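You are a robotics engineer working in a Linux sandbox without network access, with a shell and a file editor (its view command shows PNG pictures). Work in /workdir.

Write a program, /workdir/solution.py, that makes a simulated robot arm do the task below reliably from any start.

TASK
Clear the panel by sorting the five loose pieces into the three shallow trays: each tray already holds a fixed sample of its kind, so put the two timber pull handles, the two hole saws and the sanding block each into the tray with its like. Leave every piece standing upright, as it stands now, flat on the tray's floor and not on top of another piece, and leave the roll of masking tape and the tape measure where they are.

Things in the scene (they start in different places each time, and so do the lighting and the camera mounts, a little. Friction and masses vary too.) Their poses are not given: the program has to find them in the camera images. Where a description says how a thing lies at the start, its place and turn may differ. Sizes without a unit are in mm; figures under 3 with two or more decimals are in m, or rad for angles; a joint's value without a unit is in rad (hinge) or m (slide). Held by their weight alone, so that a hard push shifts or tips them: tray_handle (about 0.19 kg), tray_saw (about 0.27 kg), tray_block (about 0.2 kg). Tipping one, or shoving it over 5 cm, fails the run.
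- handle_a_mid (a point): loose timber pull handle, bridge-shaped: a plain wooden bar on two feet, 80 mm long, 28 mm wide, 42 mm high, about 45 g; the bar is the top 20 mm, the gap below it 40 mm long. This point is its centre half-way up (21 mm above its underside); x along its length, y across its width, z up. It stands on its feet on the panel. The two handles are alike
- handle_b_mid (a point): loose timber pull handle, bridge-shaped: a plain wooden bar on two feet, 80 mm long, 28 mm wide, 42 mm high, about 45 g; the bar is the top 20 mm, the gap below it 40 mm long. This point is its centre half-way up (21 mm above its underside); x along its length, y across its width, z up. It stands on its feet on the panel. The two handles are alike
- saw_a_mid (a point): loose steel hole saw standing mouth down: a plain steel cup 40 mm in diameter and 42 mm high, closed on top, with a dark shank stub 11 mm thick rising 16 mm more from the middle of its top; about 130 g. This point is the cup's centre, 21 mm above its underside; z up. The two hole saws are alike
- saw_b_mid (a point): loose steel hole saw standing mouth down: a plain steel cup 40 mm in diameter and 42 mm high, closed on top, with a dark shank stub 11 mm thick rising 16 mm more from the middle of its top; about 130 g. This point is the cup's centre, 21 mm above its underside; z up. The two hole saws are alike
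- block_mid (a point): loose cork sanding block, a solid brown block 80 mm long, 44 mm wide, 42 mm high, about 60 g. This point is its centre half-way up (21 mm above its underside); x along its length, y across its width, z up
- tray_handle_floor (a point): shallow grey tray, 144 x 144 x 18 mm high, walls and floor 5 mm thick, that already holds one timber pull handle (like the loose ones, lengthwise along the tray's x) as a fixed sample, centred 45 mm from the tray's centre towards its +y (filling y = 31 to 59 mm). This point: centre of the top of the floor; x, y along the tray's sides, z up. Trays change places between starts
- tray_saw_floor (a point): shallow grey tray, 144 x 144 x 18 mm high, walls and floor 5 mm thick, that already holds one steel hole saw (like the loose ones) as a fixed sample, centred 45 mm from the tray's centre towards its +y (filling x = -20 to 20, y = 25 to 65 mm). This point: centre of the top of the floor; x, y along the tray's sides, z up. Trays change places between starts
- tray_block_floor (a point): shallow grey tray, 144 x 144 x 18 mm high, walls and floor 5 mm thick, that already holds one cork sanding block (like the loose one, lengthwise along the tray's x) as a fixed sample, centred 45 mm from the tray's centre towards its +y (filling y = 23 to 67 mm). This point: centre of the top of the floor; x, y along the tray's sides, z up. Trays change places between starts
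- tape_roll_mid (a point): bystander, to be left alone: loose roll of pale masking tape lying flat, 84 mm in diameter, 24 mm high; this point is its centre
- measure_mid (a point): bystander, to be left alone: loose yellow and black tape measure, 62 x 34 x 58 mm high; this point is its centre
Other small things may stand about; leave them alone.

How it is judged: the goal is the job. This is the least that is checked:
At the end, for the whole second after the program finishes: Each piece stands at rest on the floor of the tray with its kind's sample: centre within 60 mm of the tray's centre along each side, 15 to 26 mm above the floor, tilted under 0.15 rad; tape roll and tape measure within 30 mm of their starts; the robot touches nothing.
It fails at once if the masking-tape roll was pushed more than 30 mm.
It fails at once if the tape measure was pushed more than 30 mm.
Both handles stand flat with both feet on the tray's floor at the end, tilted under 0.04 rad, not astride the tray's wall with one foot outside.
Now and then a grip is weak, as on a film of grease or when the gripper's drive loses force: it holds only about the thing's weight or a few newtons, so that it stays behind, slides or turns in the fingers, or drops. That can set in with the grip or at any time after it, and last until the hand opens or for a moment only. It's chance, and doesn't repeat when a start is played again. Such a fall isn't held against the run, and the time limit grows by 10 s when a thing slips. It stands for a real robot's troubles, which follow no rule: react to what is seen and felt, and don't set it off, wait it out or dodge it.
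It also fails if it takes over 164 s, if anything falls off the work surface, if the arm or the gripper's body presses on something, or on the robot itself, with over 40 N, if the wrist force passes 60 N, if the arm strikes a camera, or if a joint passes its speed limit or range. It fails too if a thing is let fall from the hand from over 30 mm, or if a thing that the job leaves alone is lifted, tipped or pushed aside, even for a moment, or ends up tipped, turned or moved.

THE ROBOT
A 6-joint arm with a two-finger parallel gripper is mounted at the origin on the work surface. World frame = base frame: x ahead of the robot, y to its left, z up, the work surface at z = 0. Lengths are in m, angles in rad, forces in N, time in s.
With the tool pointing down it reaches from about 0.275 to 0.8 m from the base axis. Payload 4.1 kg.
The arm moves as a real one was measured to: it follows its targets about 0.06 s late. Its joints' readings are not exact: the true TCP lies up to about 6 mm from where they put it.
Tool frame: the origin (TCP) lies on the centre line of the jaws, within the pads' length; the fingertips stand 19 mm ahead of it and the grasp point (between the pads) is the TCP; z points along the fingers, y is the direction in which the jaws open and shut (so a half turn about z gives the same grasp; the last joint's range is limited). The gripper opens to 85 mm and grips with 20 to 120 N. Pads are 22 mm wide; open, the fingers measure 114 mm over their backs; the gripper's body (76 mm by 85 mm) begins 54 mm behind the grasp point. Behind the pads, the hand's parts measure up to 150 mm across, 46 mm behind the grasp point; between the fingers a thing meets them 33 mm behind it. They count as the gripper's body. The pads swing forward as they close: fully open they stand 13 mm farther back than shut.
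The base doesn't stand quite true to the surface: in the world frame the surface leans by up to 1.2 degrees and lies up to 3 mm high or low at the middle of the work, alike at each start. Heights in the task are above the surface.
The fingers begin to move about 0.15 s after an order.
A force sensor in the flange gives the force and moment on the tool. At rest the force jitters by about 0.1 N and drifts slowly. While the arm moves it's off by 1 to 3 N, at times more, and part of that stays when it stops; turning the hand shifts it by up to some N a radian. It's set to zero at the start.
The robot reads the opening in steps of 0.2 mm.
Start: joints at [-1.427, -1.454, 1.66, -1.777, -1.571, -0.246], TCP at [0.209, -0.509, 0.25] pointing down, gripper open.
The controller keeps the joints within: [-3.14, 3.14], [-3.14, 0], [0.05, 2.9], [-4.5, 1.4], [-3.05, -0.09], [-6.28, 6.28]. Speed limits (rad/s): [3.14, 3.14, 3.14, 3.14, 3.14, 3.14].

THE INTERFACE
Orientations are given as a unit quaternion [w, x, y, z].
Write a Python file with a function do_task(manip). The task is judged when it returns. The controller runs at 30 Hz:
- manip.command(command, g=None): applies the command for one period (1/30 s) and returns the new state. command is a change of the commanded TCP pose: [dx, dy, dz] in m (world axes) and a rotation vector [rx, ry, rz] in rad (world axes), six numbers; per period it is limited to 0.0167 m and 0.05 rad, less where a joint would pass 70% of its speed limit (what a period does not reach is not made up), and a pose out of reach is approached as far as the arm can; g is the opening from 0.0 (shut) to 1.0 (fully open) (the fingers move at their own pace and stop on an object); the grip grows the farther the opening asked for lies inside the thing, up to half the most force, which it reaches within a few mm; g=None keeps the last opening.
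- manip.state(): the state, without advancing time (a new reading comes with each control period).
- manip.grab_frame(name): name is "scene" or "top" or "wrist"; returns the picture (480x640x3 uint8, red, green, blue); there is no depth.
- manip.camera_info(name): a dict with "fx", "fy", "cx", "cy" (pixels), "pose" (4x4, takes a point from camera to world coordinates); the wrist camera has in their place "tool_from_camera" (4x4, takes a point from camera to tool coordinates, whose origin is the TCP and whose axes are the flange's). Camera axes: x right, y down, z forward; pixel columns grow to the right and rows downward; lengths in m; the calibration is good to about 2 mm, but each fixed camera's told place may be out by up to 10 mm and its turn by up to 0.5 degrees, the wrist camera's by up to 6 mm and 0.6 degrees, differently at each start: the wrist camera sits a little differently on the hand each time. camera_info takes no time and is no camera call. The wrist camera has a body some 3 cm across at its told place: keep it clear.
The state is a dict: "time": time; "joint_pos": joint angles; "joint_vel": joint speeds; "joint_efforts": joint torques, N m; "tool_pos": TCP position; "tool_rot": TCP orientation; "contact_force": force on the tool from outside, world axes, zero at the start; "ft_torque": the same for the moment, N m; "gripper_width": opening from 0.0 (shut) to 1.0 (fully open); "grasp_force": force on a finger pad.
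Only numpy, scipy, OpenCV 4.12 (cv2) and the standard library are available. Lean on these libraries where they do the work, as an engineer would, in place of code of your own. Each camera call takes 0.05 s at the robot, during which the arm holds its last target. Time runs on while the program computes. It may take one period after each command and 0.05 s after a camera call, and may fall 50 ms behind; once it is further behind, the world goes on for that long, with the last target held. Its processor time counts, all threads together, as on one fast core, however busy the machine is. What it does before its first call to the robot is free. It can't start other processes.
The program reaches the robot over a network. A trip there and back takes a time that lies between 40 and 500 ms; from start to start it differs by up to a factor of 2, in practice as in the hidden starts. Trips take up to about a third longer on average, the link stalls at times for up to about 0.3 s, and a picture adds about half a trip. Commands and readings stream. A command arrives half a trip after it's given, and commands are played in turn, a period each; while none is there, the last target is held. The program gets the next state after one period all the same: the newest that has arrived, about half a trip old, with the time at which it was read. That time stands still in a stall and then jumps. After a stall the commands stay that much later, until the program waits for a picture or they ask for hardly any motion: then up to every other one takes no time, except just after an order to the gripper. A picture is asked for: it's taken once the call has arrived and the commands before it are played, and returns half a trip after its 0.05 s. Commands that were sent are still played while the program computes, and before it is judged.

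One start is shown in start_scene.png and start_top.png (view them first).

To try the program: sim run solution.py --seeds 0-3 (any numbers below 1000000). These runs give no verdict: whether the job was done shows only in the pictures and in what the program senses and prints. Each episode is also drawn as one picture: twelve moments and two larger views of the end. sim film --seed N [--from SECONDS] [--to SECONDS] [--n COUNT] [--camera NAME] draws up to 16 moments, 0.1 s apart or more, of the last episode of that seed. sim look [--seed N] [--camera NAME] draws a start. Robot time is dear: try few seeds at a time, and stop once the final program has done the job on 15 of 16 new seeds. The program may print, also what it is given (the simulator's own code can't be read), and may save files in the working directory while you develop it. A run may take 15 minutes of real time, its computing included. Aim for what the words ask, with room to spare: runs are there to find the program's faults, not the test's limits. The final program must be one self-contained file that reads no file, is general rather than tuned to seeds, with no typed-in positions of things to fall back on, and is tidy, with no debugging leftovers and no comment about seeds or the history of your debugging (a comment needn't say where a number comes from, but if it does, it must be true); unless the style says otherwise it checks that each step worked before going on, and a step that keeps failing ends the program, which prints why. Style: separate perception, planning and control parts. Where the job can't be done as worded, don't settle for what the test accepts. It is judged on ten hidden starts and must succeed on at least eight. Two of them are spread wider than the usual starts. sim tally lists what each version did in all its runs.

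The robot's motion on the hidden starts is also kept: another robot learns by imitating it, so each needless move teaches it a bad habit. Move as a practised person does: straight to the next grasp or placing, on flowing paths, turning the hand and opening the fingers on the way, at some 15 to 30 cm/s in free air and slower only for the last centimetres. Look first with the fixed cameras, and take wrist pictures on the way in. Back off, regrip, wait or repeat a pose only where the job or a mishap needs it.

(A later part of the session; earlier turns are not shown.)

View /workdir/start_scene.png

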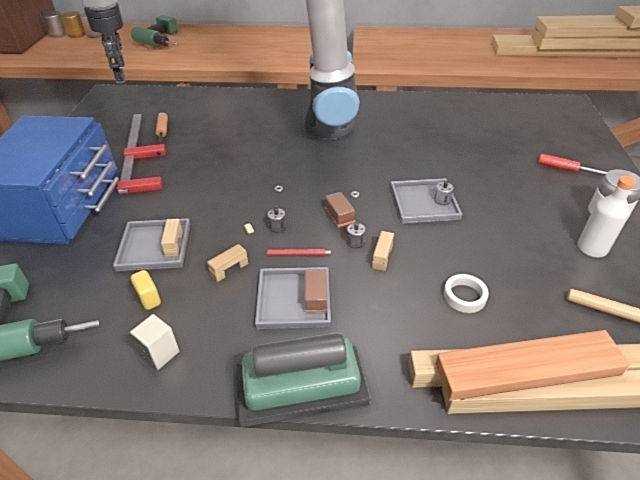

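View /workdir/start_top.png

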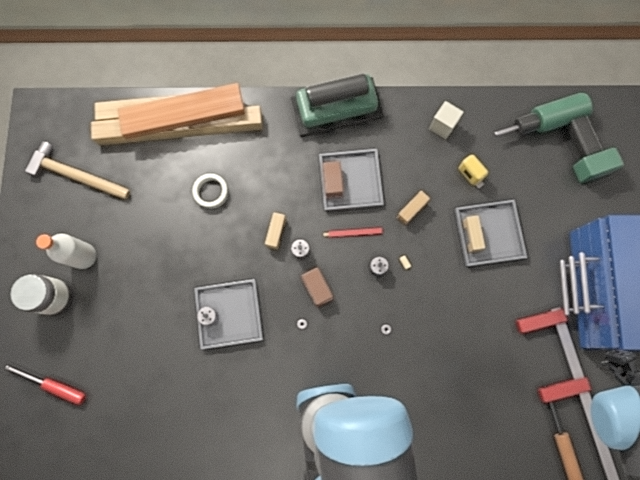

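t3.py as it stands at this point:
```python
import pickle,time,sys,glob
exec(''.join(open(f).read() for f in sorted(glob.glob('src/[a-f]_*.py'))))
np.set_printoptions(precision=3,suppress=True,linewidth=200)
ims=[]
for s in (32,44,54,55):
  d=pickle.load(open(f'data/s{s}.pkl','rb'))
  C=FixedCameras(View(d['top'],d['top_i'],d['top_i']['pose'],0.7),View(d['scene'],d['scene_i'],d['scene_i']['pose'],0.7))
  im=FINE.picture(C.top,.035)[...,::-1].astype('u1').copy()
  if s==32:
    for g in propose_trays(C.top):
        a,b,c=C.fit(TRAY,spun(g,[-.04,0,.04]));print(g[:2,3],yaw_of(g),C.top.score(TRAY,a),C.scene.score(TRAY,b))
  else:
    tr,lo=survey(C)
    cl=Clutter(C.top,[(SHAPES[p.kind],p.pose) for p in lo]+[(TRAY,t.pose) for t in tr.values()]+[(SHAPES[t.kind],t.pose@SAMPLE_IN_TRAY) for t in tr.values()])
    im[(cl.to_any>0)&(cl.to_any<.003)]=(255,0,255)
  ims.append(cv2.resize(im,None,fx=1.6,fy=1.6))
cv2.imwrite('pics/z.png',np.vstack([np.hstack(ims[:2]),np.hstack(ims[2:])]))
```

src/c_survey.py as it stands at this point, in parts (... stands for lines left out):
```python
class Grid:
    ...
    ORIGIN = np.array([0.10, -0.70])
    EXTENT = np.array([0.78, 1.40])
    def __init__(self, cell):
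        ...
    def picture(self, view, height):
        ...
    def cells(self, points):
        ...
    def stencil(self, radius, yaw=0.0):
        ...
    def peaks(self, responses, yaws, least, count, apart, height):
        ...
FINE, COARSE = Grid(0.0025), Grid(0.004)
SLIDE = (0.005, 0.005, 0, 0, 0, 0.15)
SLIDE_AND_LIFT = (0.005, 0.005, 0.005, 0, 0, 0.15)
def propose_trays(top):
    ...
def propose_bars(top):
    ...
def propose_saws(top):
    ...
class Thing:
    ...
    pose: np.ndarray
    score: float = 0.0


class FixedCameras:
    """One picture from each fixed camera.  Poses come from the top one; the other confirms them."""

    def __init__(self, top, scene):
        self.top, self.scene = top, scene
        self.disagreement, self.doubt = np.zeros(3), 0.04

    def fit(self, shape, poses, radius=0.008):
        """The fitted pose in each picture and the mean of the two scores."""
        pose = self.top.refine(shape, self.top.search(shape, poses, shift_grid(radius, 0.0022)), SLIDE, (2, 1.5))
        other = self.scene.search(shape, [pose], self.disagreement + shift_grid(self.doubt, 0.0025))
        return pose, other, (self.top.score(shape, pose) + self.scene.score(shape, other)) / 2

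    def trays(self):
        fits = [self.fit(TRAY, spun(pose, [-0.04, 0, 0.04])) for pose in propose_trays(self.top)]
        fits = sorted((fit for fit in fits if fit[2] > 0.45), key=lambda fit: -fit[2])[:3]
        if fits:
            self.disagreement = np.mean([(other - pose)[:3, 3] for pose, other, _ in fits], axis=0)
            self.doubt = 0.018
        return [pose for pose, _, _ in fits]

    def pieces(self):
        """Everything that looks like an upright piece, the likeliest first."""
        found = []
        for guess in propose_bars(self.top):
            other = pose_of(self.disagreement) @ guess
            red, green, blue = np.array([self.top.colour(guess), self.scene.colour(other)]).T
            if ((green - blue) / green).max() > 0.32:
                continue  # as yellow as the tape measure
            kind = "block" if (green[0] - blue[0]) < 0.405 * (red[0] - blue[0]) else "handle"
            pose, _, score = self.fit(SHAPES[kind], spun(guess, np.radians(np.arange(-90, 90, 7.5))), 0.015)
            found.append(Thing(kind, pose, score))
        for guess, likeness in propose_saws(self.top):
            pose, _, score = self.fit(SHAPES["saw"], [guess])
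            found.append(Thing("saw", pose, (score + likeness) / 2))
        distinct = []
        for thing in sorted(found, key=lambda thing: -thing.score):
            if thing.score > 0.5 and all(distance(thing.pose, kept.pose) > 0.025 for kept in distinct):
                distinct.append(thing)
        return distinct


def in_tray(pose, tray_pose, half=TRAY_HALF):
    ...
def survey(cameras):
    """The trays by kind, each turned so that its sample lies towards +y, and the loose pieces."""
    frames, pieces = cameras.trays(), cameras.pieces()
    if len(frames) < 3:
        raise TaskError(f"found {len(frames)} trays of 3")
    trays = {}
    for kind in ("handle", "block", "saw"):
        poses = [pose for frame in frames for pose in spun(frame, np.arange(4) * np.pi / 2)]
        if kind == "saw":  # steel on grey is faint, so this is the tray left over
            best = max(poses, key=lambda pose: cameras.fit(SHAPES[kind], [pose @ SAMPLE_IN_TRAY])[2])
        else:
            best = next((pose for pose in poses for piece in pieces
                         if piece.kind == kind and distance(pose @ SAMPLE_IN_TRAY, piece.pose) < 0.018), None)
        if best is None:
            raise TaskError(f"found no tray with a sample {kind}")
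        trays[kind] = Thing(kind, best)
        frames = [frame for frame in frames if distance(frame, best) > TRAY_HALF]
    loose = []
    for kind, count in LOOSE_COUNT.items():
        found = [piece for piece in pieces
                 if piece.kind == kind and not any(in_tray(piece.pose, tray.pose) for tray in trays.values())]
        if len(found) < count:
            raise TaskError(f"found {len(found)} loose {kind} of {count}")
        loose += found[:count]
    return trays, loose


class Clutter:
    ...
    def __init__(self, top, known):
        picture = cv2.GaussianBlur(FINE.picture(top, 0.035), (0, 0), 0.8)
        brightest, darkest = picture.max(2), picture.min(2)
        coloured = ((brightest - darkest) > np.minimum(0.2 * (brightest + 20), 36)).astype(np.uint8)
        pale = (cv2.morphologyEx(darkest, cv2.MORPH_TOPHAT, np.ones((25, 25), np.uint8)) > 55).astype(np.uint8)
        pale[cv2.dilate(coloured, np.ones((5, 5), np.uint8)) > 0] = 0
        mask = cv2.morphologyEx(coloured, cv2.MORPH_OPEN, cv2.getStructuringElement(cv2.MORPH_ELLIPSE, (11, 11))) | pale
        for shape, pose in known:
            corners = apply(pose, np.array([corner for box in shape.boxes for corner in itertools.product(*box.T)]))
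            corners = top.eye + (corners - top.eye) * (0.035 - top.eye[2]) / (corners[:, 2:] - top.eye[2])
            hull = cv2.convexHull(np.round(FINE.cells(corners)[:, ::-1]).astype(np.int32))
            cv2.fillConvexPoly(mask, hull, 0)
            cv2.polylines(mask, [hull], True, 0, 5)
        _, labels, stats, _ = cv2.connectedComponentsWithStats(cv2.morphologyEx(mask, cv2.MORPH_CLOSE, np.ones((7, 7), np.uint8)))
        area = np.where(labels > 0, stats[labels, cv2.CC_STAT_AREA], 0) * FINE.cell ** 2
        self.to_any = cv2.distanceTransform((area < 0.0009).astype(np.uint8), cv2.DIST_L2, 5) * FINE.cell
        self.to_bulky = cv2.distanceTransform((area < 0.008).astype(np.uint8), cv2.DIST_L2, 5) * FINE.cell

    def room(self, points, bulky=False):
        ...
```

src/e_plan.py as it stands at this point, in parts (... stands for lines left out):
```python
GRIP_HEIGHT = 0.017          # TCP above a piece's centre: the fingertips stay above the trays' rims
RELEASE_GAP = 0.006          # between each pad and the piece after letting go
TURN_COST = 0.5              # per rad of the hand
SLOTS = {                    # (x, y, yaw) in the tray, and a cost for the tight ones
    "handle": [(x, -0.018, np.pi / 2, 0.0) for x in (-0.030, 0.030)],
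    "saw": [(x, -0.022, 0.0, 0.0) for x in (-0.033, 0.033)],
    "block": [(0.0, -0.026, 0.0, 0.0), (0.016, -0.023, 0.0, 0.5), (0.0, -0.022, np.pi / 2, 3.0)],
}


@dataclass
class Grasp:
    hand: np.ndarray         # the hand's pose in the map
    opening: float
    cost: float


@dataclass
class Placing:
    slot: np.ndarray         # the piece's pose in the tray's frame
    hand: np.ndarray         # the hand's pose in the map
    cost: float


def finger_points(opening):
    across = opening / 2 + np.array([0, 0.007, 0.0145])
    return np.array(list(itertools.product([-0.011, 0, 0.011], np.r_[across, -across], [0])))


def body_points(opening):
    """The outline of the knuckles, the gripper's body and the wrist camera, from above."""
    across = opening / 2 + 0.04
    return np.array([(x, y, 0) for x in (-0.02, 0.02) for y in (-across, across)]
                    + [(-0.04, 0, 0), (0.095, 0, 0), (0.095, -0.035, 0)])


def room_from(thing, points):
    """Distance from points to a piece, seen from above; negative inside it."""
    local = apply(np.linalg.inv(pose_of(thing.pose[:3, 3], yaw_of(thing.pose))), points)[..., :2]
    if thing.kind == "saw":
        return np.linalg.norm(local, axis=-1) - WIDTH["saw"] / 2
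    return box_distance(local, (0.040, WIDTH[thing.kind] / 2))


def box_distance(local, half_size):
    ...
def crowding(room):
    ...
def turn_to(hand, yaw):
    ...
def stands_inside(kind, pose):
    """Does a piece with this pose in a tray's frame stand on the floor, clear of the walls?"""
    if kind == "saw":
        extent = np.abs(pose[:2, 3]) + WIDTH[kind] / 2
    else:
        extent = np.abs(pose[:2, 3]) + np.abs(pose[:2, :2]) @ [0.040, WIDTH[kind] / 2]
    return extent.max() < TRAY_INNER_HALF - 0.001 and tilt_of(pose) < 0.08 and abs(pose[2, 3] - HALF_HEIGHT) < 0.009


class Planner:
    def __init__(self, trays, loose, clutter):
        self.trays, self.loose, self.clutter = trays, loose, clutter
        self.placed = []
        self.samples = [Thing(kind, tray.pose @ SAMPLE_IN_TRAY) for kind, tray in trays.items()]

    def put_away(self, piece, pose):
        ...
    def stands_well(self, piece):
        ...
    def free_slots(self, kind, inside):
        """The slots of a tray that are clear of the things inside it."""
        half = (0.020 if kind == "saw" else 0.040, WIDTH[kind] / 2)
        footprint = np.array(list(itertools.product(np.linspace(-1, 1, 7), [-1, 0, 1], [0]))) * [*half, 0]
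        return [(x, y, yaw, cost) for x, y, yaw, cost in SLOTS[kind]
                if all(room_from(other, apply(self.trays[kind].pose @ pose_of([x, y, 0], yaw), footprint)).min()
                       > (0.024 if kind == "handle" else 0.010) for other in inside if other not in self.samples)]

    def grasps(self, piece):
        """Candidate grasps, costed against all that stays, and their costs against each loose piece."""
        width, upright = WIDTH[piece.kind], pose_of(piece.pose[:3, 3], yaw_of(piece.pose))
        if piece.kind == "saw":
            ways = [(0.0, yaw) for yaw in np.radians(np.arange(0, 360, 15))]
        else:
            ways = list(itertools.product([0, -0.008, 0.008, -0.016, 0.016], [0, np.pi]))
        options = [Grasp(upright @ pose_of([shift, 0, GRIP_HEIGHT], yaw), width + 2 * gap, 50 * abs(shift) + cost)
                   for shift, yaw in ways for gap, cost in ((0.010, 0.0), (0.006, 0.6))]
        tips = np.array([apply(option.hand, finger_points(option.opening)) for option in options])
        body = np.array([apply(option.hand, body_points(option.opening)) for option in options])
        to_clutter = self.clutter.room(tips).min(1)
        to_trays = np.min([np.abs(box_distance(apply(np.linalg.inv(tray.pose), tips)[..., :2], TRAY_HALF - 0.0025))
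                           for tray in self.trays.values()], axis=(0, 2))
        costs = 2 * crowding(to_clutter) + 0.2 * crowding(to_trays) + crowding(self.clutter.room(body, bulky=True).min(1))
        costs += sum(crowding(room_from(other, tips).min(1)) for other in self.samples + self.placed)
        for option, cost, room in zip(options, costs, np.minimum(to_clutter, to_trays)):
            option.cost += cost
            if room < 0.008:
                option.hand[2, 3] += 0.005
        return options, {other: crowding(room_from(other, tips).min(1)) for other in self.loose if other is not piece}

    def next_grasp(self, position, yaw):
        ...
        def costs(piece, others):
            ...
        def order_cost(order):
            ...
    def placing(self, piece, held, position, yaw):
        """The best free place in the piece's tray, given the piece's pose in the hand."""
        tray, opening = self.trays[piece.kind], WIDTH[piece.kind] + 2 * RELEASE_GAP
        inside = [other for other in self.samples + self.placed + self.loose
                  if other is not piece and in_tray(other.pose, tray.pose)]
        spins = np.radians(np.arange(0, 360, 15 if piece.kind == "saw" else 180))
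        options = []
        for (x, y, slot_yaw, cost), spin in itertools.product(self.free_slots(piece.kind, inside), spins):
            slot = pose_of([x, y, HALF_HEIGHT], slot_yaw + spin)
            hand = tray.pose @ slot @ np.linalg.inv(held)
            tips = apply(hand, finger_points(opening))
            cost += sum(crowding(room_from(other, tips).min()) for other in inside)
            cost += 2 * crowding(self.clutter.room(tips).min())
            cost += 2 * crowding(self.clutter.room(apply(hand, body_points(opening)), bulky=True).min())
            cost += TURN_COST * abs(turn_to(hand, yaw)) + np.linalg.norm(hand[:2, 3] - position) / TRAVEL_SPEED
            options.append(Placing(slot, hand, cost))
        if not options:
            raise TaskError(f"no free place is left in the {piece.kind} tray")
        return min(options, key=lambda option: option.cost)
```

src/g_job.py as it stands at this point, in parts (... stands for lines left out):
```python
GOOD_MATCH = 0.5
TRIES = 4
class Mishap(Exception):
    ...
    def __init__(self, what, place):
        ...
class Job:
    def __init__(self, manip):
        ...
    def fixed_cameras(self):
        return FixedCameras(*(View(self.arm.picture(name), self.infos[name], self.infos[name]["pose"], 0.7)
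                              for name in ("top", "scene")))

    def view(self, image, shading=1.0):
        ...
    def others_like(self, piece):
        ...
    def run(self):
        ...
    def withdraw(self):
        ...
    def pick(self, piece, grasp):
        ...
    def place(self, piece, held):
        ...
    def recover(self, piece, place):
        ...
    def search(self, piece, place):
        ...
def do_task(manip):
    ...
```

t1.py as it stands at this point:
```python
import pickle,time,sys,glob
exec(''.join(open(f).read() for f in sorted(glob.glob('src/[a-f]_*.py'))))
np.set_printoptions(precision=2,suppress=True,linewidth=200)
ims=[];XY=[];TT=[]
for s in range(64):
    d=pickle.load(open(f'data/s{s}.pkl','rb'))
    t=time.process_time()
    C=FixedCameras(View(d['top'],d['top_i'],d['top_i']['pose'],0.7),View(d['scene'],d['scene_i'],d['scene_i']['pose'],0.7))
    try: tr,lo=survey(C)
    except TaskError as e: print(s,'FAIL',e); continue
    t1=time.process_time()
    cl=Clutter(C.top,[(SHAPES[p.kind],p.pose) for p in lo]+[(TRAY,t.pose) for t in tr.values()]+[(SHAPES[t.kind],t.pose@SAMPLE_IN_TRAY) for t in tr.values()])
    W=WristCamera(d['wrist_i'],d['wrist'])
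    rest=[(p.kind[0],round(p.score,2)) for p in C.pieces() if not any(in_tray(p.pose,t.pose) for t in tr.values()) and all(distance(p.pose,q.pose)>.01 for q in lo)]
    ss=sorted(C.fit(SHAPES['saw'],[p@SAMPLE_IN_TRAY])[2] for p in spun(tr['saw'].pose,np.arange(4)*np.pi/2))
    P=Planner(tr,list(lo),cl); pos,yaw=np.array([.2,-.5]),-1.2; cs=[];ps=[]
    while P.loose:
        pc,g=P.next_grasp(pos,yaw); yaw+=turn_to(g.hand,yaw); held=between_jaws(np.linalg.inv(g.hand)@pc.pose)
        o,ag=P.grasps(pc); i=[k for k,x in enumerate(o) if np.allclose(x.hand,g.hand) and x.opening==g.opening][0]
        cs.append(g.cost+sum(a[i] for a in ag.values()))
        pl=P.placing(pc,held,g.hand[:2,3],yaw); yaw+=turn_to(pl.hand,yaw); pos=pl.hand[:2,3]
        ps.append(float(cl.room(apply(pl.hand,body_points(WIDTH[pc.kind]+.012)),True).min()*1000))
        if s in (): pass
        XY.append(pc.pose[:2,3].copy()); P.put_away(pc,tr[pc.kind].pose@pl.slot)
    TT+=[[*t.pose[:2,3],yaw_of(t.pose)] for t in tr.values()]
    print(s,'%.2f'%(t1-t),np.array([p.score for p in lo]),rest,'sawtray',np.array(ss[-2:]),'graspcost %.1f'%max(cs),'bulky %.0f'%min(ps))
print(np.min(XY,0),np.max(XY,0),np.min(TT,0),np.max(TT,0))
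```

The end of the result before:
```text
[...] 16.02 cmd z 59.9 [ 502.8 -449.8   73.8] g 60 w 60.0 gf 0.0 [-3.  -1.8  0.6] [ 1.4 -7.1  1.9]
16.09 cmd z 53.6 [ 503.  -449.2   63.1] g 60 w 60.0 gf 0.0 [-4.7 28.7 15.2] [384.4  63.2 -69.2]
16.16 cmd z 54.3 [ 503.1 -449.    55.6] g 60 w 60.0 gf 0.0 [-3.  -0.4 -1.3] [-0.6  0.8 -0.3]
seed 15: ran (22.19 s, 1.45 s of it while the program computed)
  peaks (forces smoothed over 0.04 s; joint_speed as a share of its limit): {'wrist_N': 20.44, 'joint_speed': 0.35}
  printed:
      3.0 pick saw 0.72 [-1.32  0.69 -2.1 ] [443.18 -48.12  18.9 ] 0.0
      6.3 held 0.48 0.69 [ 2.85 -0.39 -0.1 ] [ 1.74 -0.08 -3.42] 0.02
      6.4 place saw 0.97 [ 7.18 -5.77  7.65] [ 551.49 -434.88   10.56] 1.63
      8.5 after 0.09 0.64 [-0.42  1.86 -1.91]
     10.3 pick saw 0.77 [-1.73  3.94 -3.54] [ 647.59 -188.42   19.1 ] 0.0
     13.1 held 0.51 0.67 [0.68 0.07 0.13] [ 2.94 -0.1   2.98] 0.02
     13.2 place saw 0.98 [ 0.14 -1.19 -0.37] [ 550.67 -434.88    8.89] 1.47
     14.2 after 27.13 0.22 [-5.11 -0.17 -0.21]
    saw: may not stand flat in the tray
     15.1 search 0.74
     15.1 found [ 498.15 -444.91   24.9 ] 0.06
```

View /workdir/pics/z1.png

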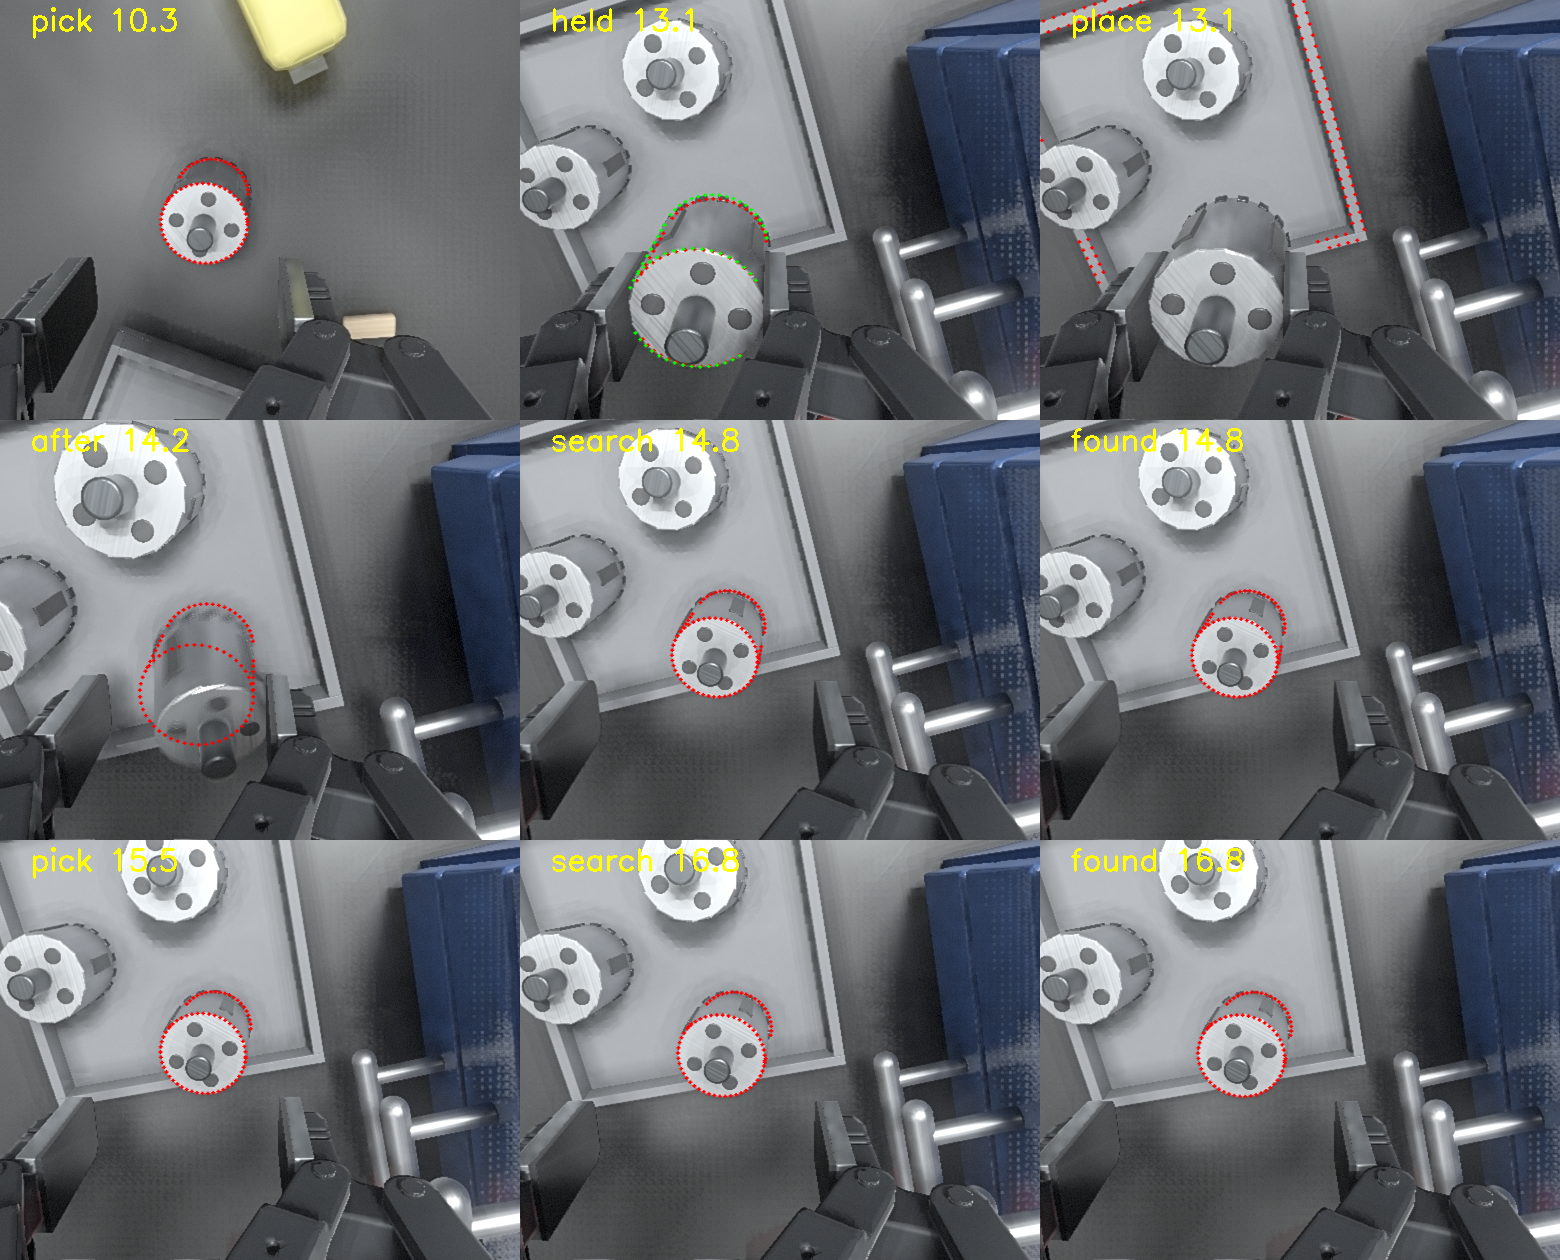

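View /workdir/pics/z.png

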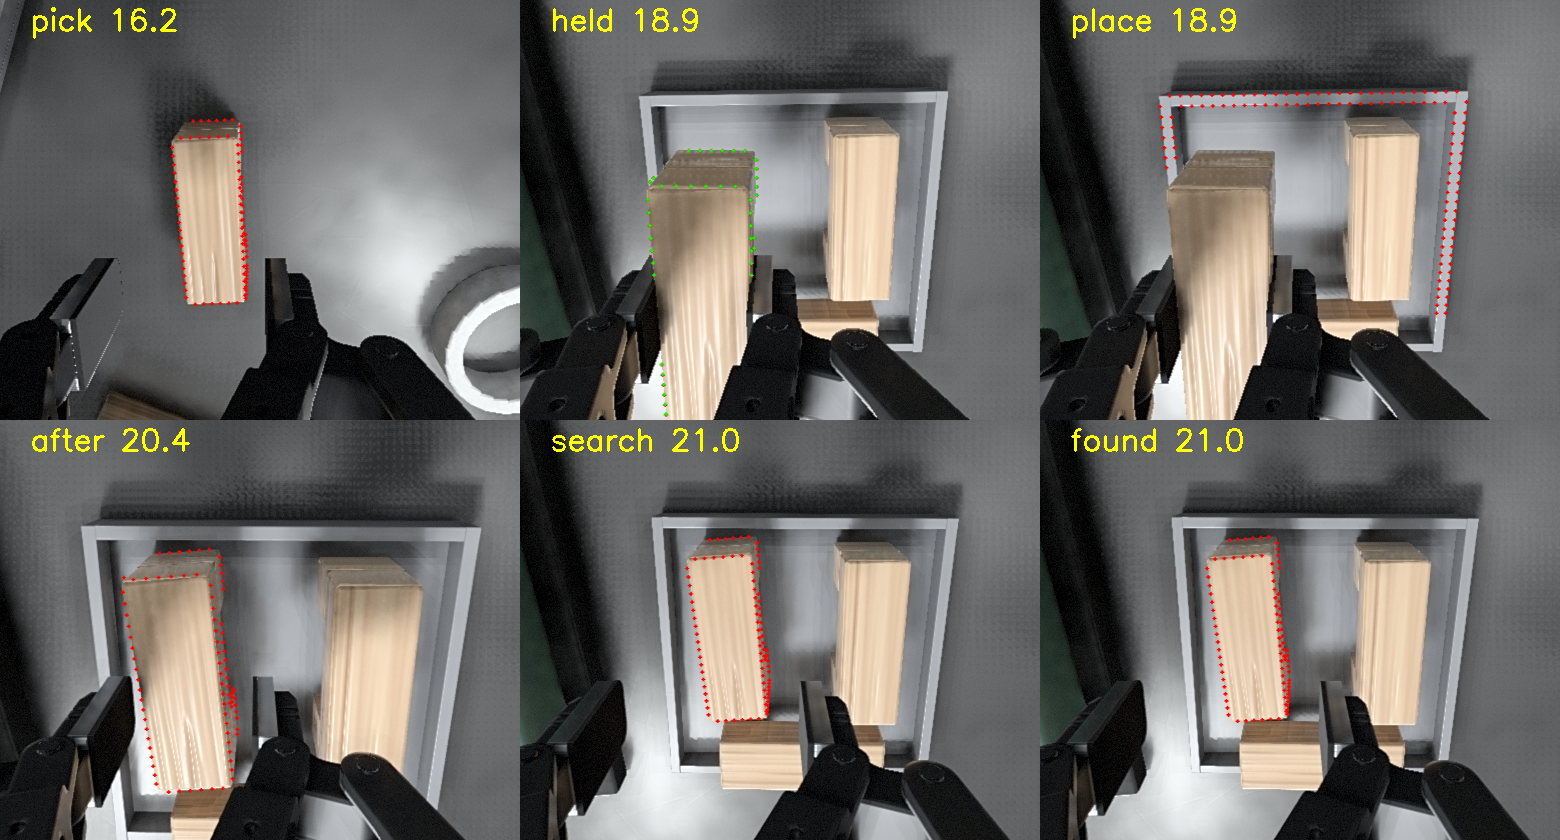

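```bash
cd /workdir; cat > t3.py <<'E'
import pickle,time,sys,glob
exec(''.join(open(f).read() for f in sorted(glob.glob('src/[a-f]_*.py'))))
np.set_printoptions(precision=3,suppress=True,linewidth=200)
ims=[]
for s in (32,15,3,54,29,17,12,20,52):
  d=pickle.load(open(f'data/s{s}.pkl','rb'))
  C=FixedCameras(View(d['top'],d['top_i'],d['top_i']['pose'],0.7),View(d['scene'],d['scene_i'],d['scene_i']['pose'],0.7))
  im=FINE.picture(C.top,.035)[...,::-1].astype('u1').copy()
  if s==32:
    C.trays()
    for g in propose_bars(C.top): print(g[:2,3],C.top.colour(g),C.scene.colour(pose_of(C.disagreement)@g),[C.fit(SHAPES[k],spun(g,np.arange(-1.6,1.6,.13)),.015)[2] for k in ('handle','block')])
    ims.append(cv2.resize(im[40:160,400:520],None,fx=4,fy=4,interpolation=0)); print(im[104:108,466:486,::-1].mean(0).round().tolist())
  else:
    tr,lo=survey(C)
    cl=Clutter(C.top,[(SHAPES[p.kind],p.pose) for p in lo]+[(TRAY,t.pose) for t in tr.values()]+[(SHAPES[t.kind],t.pose@SAMPLE_IN_TRAY) for t in tr.values()])
    im[(cl.to_any>0)&(cl.to_any<.003)]=(0,255,255)
    im[(cl.to_bulky>0)&(cl.to_bulky<.003)]=(255,0,255)
    ims.append(cv2.resize(im[90:210,20:140],None,fx=4,fy=4,interpolation=0))
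cv2.imwrite('pics/z.png',np.vstack([np.hstack(ims[3*r:3*r+3]) for r in range(3)]))
E
python3 t3.py
```

View /workdir/pics/z.png

```text
[ 0.708 -0.004] [174. 134. 112.] [194. 153. 135.] [0.511021763086319, 0.7325307130813599]
[ 0.46 -0.02] [236. 201. 159.] [250. 212. 173.] [0.8524393439292908, 0.6288778185844421]
[ 0.548 -0.108] [240. 208. 166.] [254. 221. 182.] [0.8544104695320129, 0.5844192504882812]
[0.364 0.48 ] [250. 229. 196.] [254. 218. 177.] [0.4689851924777031, 0.6269323825836182]
[0.56  0.252] [192. 157. 137.] [193. 146. 124.] [0.5103289037942886, 0.8320249915122986]
[[139.0, 134.0, 127.0], [138.0, 130.0, 121.0], [132.0, 120.0, 107.0], [124.0, 106.0, 89.0], [132.0, 110.0, 87.0], [200.0, 176.0, 150.0], [255.0, 236.0, 207.0], [255.0, 245.0, 215.0], [252.0, 232.0, 202.0], [248.0, 227.0, 197.0], [252.0, 239.0, 208.0], [254.0, 243.0, 213.0], [251.0, 242.0, 213.0], [255.0, 254.0, 226.0], [255.0, 255.0, 231.0], [254.0, 248.0, 225.0], [244.0, 237.0, 217.0], [246.0, 242.0, 228.0], [255.0, 255.0, 248.0], [255.0, 255.0, 252.0]]
```

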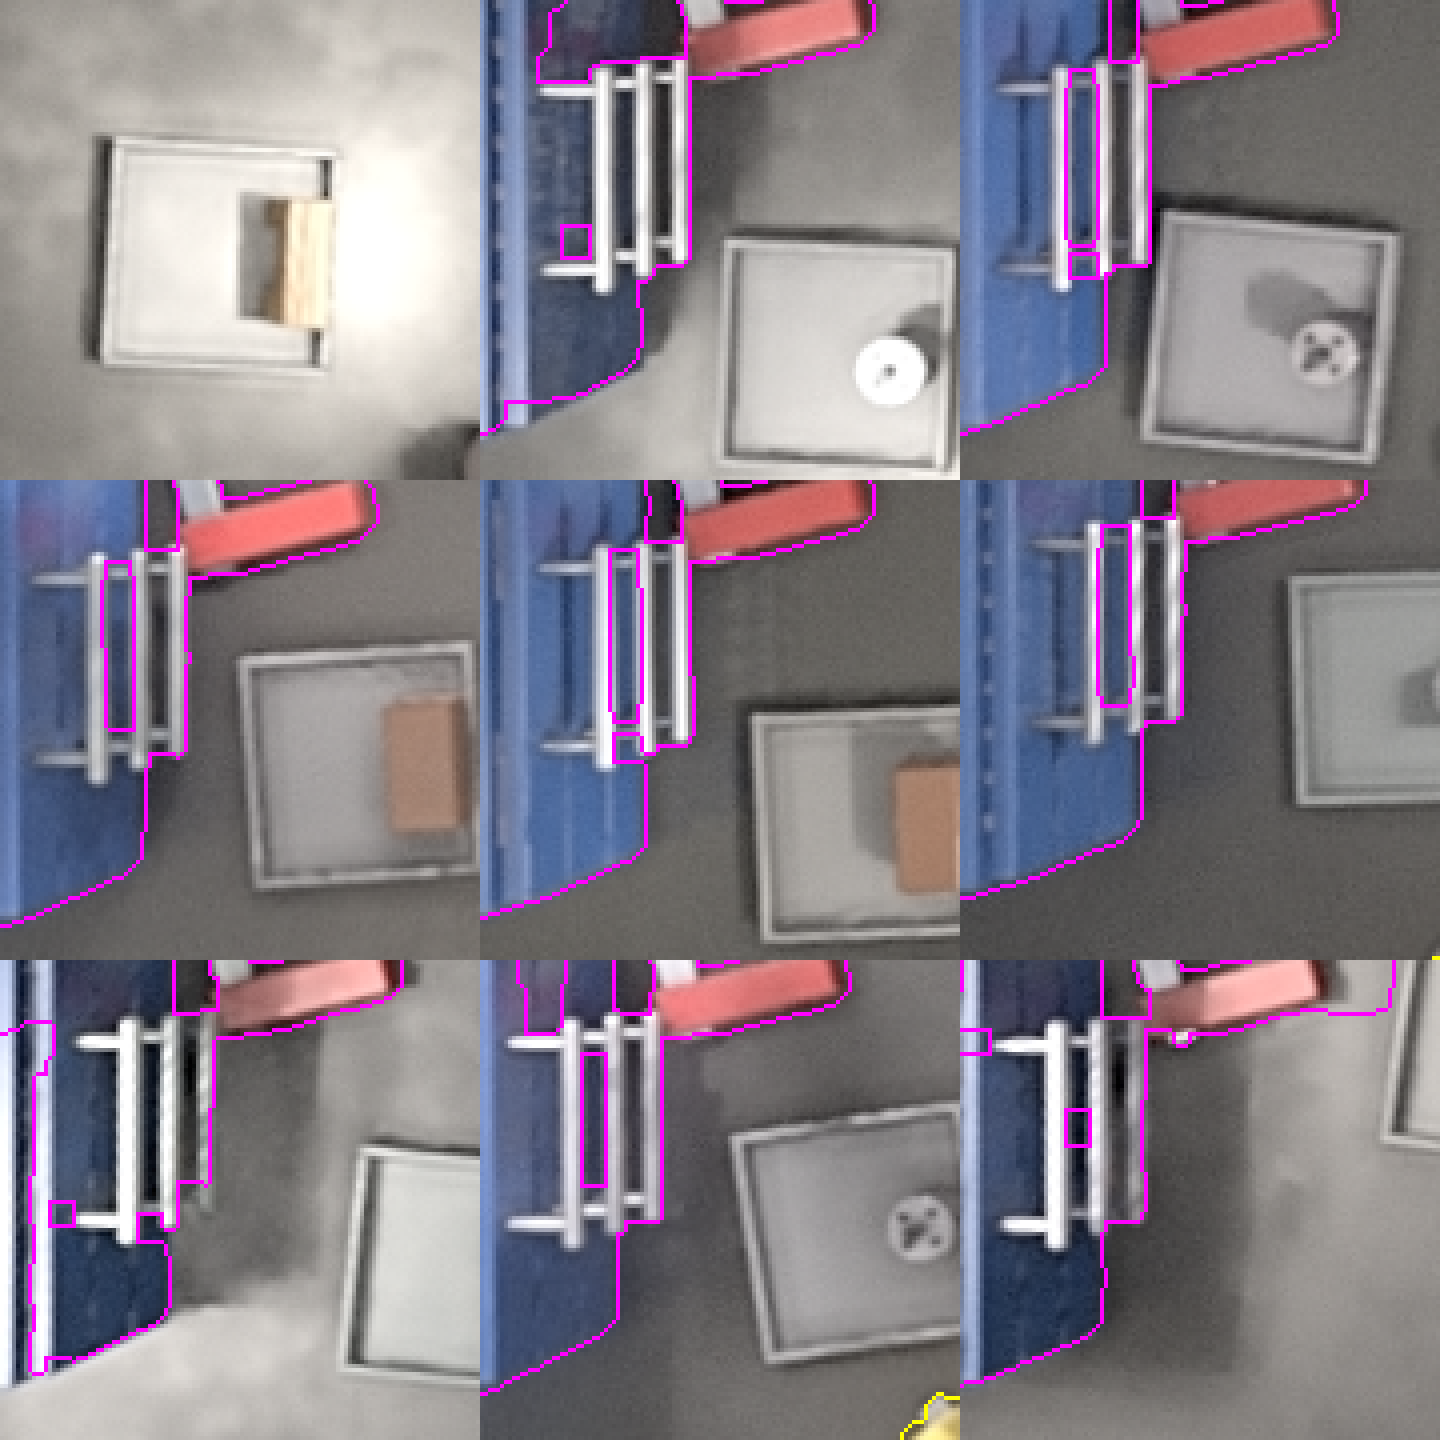

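```bash
cd /workdir; python3 - <<'E'
p='/workdir/src/c_survey.py';s=open(p).read()
a=s.index("    def __init__(self, top, scene):");b=s.index("    def trays(self)")
s=s[:a]+'''    def __init__(self, images, infos):
        self.top, self.scene = (View(images[name], infos[name], infos[name]["pose"], 0.7) for name in ("top", "scene"))
        self.tinted = [View(images[name], infos[name], infos[name]["pose"], 0.7, 0.25) for name in ("top", "scene")]
        self.disagreement, self.doubt = np.zeros(3), 0.04

    def fit(self, kind, poses, radius=0.008):
        """The fitted pose in each picture and the mean of the two scores."""
        shape = SHAPES.get(kind, TRAY)
        top, scene = self.tinted if kind in ("handle", "block") else (self.top, self.scene)
        pose = top.refine(shape, top.search(shape, poses, shift_grid(radius, 0.0022)), SLIDE, (2, 1.5))
        other = scene.search(shape, [pose], self.disagreement + shift_grid(self.doubt, 0.0025))
        return pose, other, (top.score(shape, pose) + scene.score(shape, other)) / 2

'''+s[b:]
s=s.replace("self.fit(TRAY,",'self.fit("tray",').replace("self.fit(SHAPES[kind],","self.fit(kind,").replace('self.fit(SHAPES["saw"],','self.fit("saw",')
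a=s.index("    trays = {}\n");b=s.index("    loose = []")
s=s[:a]+'''
    def with_sample(frame, kind):
        """How surely a tray holds a sample of this kind, and the tray's pose if it does."""
        options = []
        for pose in spun(frame, np.arange(4) * np.pi / 2):
            there = [piece for piece in pieces if distance(pose @ SAMPLE_IN_TRAY, piece.pose) < 0.018]
            if there:
                options.append((1 + there[0].score if there[0].kind == kind else 0, pose))
            else:
                options.append((cameras.fit(kind, [pose @ SAMPLE_IN_TRAY], 0.004)[2], pose))
        return max(options, key=lambda option: option[0])

    table = [{kind: with_sample(frame, kind) for kind in SHAPES} for frame in frames]
    kinds = max(itertools.permutations(SHAPES), key=lambda order: sum(row[kind][0] for row, kind in zip(table, order)))
    trays = {kind: Thing(kind, row[kind][1], row[kind][0]) for row, kind in zip(table, kinds)}
    for tray in trays.values():
        if tray.score < 0.35:
            raise TaskError(f"found no tray with a sample {tray.kind}")
'''+s[b:]
a=s.index("        self.to_any =");b=s.index("    def room")
s=s[:a]+'''        self.to_any, self.to_bulky = self.signed_distance(area > 0.0009), self.signed_distance(area > 0.008)

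    @staticmethod
    def signed_distance(mask):
        outside, inside = (cv2.distanceTransform(part.astype(np.uint8), cv2.DIST_L2, 5) for part in (~mask, mask))
        return (outside - np.minimum(inside, 4)) * FINE.cell

'''+s[b:]
open(p,'w').write(s)

p='/workdir/src/e_plan.py';s=open(p).read()
a=s.index("def body_points");b=s.index("def room_from")
s=s[:a]+s[b:]
a=s.index("SLOTS = {");b=s.index("@dataclass")
s=s[:a]+'''SLOTS = {                    # (x, y, yaw) in the tray, and a cost for the tighter ones
    "handle": [(side * 0.030, -0.018, np.pi / 2, 0.0) for side in (-1, 1)],
    "saw": [(side * 0.035, -0.019, 0.0, 0.0) for side in (-1, 1)],
    "block": [(0.0, -0.029, 0.0, 0.0), (0.0, -0.022, np.pi / 2, 4.0)]
    + [(side * 0.017, -0.026, 0.0, 0.6) for side in (-1, 1)]
    + [(side * 0.013, -0.026, side * 0.25, 1.0) for side in (-1, 1)],
}
# The outline from above, with a margin, of the knuckles, the gripper's body and the wrist camera.
HAND_OUTLINE = np.array([(x, y, 0) for x in (-0.022, 0, 0.022) for y in (-0.08, 0.08)]
                        + [(x, y, 0) for x in (-0.042, 0.042) for y in (-0.045, 0.045)]
                        + [(0.097, y, 0) for y in (0.002, -0.038)])


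'''+s[b:]
s=s.replace("        body = np.array([apply(option.hand, body_points(option.opening)) for option in options])\n","")
s=s.replace(" + crowding(self.clutter.room(body, bulky=True).min(1))"," + [self.body_cost(option.hand) for option in options]")
s=s.replace("2 * crowding(self.clutter.room(apply(hand, body_points(opening)), bulky=True).min())","self.body_cost(hand)")
s=s.replace("        self.placed = []\n","        self.placed, self.bumps = [], []\n")
s=s.replace('''    def grasps(''','''    def body_cost(self, hand):
        """The cost of the hand's upper parts coming near bulky things, or where they bumped before."""
        repeats = sum(distance(hand, bump) < 0.025 and abs(wrap(yaw_of(hand) - yaw_of(bump), np.pi)) < 0.6
                      for bump in self.bumps)
        return 2 * crowding(self.clutter.room(apply(hand, HAND_OUTLINE), bulky=True).min()) + 10 * repeats

    def grasps(''')
s=s.replace("TRAY_INNER_HALF - 0.001 and tilt_of(pose) < 0.08","TRAY_INNER_HALF + 0.001 and tilt_of(pose) < 0.1")
open(p,'w').write(s)
p='/workdir/src/g_job.py';s=open(p).read()
a=s.index("        return FixedCameras(");b=s.index("    def view(")
s=s[:a]+'''        return FixedCameras({name: self.arm.picture(name) for name in ("top", "scene")}, self.infos)

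'''+s[b:]
open(p,'w').write(s)
p='/workdir/t1.py';s=open(p).read()
s=s.replace("FixedCameras(View(d['top'],d['top_i'],d['top_i']['pose'],0.7),View(d['scene'],d['scene_i'],d['scene_i']['pose'],0.7))","FixedCameras(d,{n:d[n+'_i'] for n in ('top','scene')})")
s=s.replace("body_points(WIDTH[pc.kind]+.012)","HAND_OUTLINE").replace("round(p.score,2)","round(float(p.score),2)").replace(" for p in C.pieces() if not"," for p in C.pieces() if p.score>.55 and not")
s=s.replace("    ss=sorted(C.fit(SHAPES['saw'],[p@SAMPLE_IN_TRAY])[2] for p in spun(tr['saw'].pose,np.arange(4)*np.pi/2))\n","").replace("'sawtray',np.array(ss[-2:])","'tray',np.array([t.score for t in tr.values()])")
s=s.replace("if s in (): pass","if pc.kind=='block': bs=(pl.slot[:2,3]*1000).round(),round(wrap(yaw_of(pl.slot),np.pi),2)").replace("%min(ps))","%min(ps),*bs)")
open(p,'w').write(s)
E
OMP_NUM_THREADS=1 python3 t1.py
```

```text
0 0.59 [0.67 0.64 0.79 0.75 0.71] [('s', 0.61), ('s', 0.56)] tray [1.61 1.58 1.66] graspcost 0.0 bulky 55 [  0. -29.] 0.0
1 0.41 [0.75 0.65 0.85 0.82 0.71] [] tray [1.73 1.63 1.66] graspcost 0.0 bulky 14 [  0. -29.] 0.0
2 0.46 [0.72 0.63 0.78 0.76 0.73] [('s', 0.57)] tray [1.57 1.6  1.68] graspcost 0.0 bulky 44 [  0. -29.] 0.0
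3 0.57 [0.7  0.67 0.78 0.77 0.72] [] tray [1.72 1.58 1.69] graspcost 0.0 bulky 16 [  0. -29.] 0.0
4 0.58 [0.63 0.63 0.86 0.85 0.63] [('s', 0.56)] tray [1.58 1.59 1.73] graspcost 0.3 bulky 14 [  0. -29.] 0.0
5 0.43 [0.62 0.62 0.82 0.81 0.7 ] [('s', 0.64), ('s', 0.56)] tray [1.71 1.71 1.56] graspcost 0.0 bulky 81 [  0. -29.] 0.0
6 0.42 [0.67 0.65 0.83 0.83 0.63] [] tray [1.68 1.6  1.71] graspcost 0.0 bulky 21 [  0. -29.] 0.0
7 0.39 [0.64 0.62 0.82 0.78 0.66] [] tray [1.57 1.73 1.67] graspcost 0.0 bulky 59 [  0. -29.] 0.0
8 0.40 [0.69 0.6  0.85 0.83 0.62] [('s', 0.55)] tray [1.68 1.61 0.67] graspcost 0.0 bulky 22 [  0. -29.] 0.0
9 0.45 [0.7  0.65 0.82 0.81 0.7 ] [('s', 0.59), ('s', 0.55)] tray [1.61 1.56 1.65] graspcost 0.0 bulky -5 [  0. -29.] 0.0
10 0.42 [0.65 0.57 0.84 0.77 0.62] [('s', 0.58), ('s', 0.57)] tray [1.62 1.58 1.61] graspcost 0.5 bulky 33 [  0. -29.] 0.0
11 0.40 [0.7  0.63 0.89 0.85 0.71] [] tray [1.63 1.65 1.74] graspcost 0.0 bulky 25 [  0. -29.] 0.0
12 0.39 [0.68 0.68 0.8  0.8  0.69] [('s', 0.55)] tray [1.71 1.67 1.65] graspcost 0.0 bulky 46 [  0. -29.] 0.0
13 0.39 [0.71 0.66 0.82 0.79 0.64] [('s', 0.6)] tray [1.7  1.59 1.64] graspcost 0.0 bulky 69 [  0. -29.] 0.0
14 0.40 [0.66 0.62 0.81 0.77 0.72] [] tray [1.73 1.62 1.67] graspcost 0.0 bulky 77 [  0. -29.] 0.0
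15 0.38 [0.7  0.67 0.81 0.75 0.69] [] tray [1.7  1.6  1.58] graspcost 0.0 bulky 18 [  0. -29.] 0.0
16 0.40 [0.73 0.7  0.83 0.78 0.66] [('s', 0.56)] tray [1.7  1.65 1.6 ] graspcost 0.1 bulky 115 [  0. -29.] 0.0
17 0.40 [0.75 0.68 0.81 0.81 0.68] [('s', 0.6)] tray [1.73 0.56 1.67] graspcost 0.0 bulky 21 [  0. -29.] 0.0
18 0.44 [0.74 0.64 0.86 0.86 0.61] [('s', 0.55)] tray [1.61 1.6  1.63] graspcost 0.0 bulky 54 [  0. -29.] 0.0
19 0.44 [0.72 0.6  0.83 0.83 0.7 ] [('s', 0.57), ('s', 0.55)] tray [1.72 1.74 1.61] graspcost 0.0 bulky 79 [  0. -29.] 0.0
20 0.39 [0.64 0.58 0.86 0.78 0.67] [('s', 0.55)] tray [1.69 1.67 1.58] graspcost 0.0 bulky 20 [  0. -29.] 0.0
21 0.38 [0.71 0.65 0.8  0.79 0.68] [('s', 0.56)] tray [1.57 1.61 1.69] graspcost 0.0 bulky 102 [  0. -29.] 0.0
22 0.38 [0.69 0.67 0.84 0.78 0.66] [] tray [1.7  1.56 1.78] graspcost 0.0 bulky 28 [  0. -29.] 0.0
23 0.41 [0.71 0.67 0.81 0.77 0.71] [] tray [1.63 1.69 1.61] graspcost 0.0 bulky 16 [  0. -29.] 0.0
24 0.43 [0.65 0.62 0.83 0.83 0.71] [] tray [1.66 1.66 1.64] graspcost 0.0 bulky 99 [  0. -29.] 0.0
25 0.37 [0.75 0.72 0.83 0.81 0.7 ] [('s', 0.55)] tray [1.56 1.65 1.58] graspcost 0.0 bulky 30 [  0. -29.] 0.0
26 0.38 [0.71 0.67 0.86 0.83 0.67] [('s', 0.55)] tray [1.69 1.69 1.64] graspcost 0.1 bulky 56 [  0. -29.] 0.0
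27 0.44 [0.69 0.65 0.79 0.76 0.62] [('s', 0.56)] tray [1.65 1.72 1.63] graspcost 0.2 bulky 54 [  0. -29.] 0.0
28 0.39 [0.72 0.72 0.83 0.75 0.67] [] tray [1.7  1.59 1.62] graspcost 0.0 bulky 108 [  0. -29.] 0.0
29 0.38 [0.72 0.68 0.82 0.8  0.66] [('s', 0.56)] tray [1.66 1.61 1.62] graspcost 0.0 bulky -10 [  0. -29.] 0.0
30 0.47 [0.68 0.67 0.83 0.77 0.74] [('s', 0.57)] tray [1.71 1.65 1.72] graspcost 0.0 bulky 46 [  0. -29.] 0.0
31 0.37 [0.64 0.63 0.88 0.82 0.67] [('s', 0.56)] tray [1.76 1.59 1.62] graspcost 0.0 bulky 19 [  0. -29.] 0.0
32 0.39 [0.69 0.67 0.81 0.78 0.73] [] tray [1.74 0.49 1.57] graspcost 0.0 bulky 15 [  0. -29.] 0.0
33 0.37 [0.66 0.64 0.86 0.85 0.64] [('s', 0.58), ('s', 0.57)] tray [1.76 1.52 1.65] graspcost 0.0 bulky 21 [  0. -29.] 0.0
34 0.37 [0.76 0.68 0.82 0.77 0.6 ] [] tray [1.68 1.55 1.69] graspcost 0.0 bulky 26 [  0. -29.] 0.0
35 0.38 [0.68 0.66 0.87 0.85 0.63] [] tray [1.64 1.65 1.77] graspcost 0.0 bulky 72 [  0. -29.] 0.0
36 0.44 [0.73 0.7  0.81 0.78 0.72] [] tray [1.64 1.72 1.78] graspcost 0.0 bulky 22 [ 17. -26.] 0.0
37 0.41 [0.71 0.65 0.81 0.79 0.67] [('s', 0.63)] tray [0.53 1.58 1.6 ] graspcost 0.2 bulky 65 [  0. -29.] 0.0
38 0.37 [0.7  0.64 0.79 0.78 0.67] [] tray [1.71 1.58 1.63] graspcost 0.0 bulky 50 [  0. -29.] 0.0
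39 0.37 [0.67 0.63 0.8  0.75 0.65] [] tray [1.67 1.73 1.6 ] graspcost 0.0 bulky 28 [  0. -29.] 0.0
40 0.39 [0.71 0.71 0.8  0.77 0.67] [('s', 0.61), ('s', 0.55)] tray [1.67 1.7  1.62] graspcost 0.0 bulky 30 [  0. -29.] 0.0
41 0.38 [0.69 0.65 0.8  0.78 0.68] [] tray [1.7  1.73 1.63] graspcost 0.0 bulky 59 [  0. -29.] 0.0
42 0.37 [0.68 0.65 0.79 0.77 0.67] [] tray [1.63 1.55 1.65] graspcost 0.0 bulky 106 [  0. -29.] 0.0
43 0.38 [0.72 0.63 0.84 0.81 0.67] [('s', 0.58), ('s', 0.56)] tray [1.71 1.72 1.59] graspcost 0.0 bulky 19 [  0. -29.] 0.0
44 0.39 [0.73 0.62 0.81 0.81 0.67] [] tray [1.74 1.66 1.75] graspcost 0.8 bulky 11 [  0. -29.] 0.0
45 0.44 [0.64 0.59 0.84 0.79 0.65] [('s', 0.56)] tray [1.68 1.65 1.65] graspcost 0.0 bulky 54 [  0. -29.] 0.0
46 0.37 [0.68 0.63 0.79 0.78 0.61] [('s', 0.57)] tray [1.71 1.63 1.64] graspcost 0.0 bulky 22 [  0. -29.] 0.0
47 0.38 [0.74 0.7  0.82 0.78 0.67] [('s', 0.56)] tray [1.68 1.53 1.68] graspcost 0.0 bulky 49 [  0. -29.] 0.0
48 0.47 [0.69 0.66 0.77 0.75 0.68] [('s', 0.57)] tray [1.73 1.65 1.63] graspcost 0.0 bulky 58 [  0. -29.] 0.0
49 0.45 [0.67 0.65 0.81 0.78 0.71] [('s', 0.56)] tray [1.73 1.58 1.72] graspcost 0.0 bulky 61 [  0. -29.] 0.0
50 0.36 [0.63 0.62 0.83 0.8  0.68] [('s', 0.56)] tray [1.69 1.61 1.68] graspcost 0.1 bulky 61 [  0. -29.] 0.0
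51 0.40 [0.66 0.64 0.81 0.78 0.65] [] tray [1.74 1.61 1.68] graspcost 0.0 bulky 27 [  0. -29.] 0.0
52 0.37 [0.73 0.69 0.81 0.78 0.73] [] tray [1.69 1.68 1.6 ] graspcost 0.0 bulky 15 [  0. -29.] 0.0
53 0.40 [0.65 0.65 0.82 0.79 0.68] [] tray [1.74 1.66 1.56] graspcost 0.0 bulky 60 [  0. -29.] 0.0
54 0.40 [0.69 0.56 0.87 0.82 0.63] [] tray [1.73 1.77 1.53] graspcost 0.0 bulky 12 [ 17. -26.] 0.0
55 0.39 [0.7  0.64 0.85 0.81 0.65] [('s', 0.56)] tray [1.71 1.6  1.66] graspcost 0.8 bulky 42 [  0. -29.] 0.0
56 0.38 [0.72 0.64 0.85 0.8  0.7 ] [('s', 0.56), ('s', 0.56)] tray [1.74 1.56 1.67] graspcost 0.0 bulky 93 [  0. -29.] 0.0
57 0.38 [0.78 0.68 0.78 0.78 0.71] [('s', 0.57)] tray [1.68 1.69 1.59] graspcost 0.0 bulky 70 [  0. -29.] 0.0
58 0.37 [0.69 0.58 0.85 0.85 0.68] [] tray [1.6  1.81 1.63] graspcost 0.0 bulky 53 [  0. -29.] 0.0
59 0.50 [0.66 0.65 0.79 0.77 0.64] [('s', 0.55)] tray [1.74 1.66 1.66] graspcost 0.0 bulky 143 [  0. -29.] 0.0
60 0.45 [0.65 0.62 0.81 0.8  0.7 ] [('s', 0.57)] tray [1.71 1.6  0.57] graspcost 0.0 bulky 70 [  0. -29.] 0.0
61 0.43 [0.68 0.66 0.82 0.81 0.7 ] [('s', 0.56)] tray [1.74 1.68 1.72] graspcost 0.0 bulky 16 [  0. -29.] 0.0
62 0.36 [0.67 0.62 0.82 0.82 0.68] [] tray [1.6  1.72 1.67] graspcost 0.0 bulky 22 [  0. -29.] 0.0
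63 0.49 [0.68 0.66 0.79 0.74 0.73] [] tray [1.73 1.57 1.73] graspcost 0.0 bulky 20 [  0. -29.] 0.0
[ 0.34 -0.3 ] [0.72 0.32] [ 0.33 -0.47 -0.15] [0.72 0.46 0.15]
```

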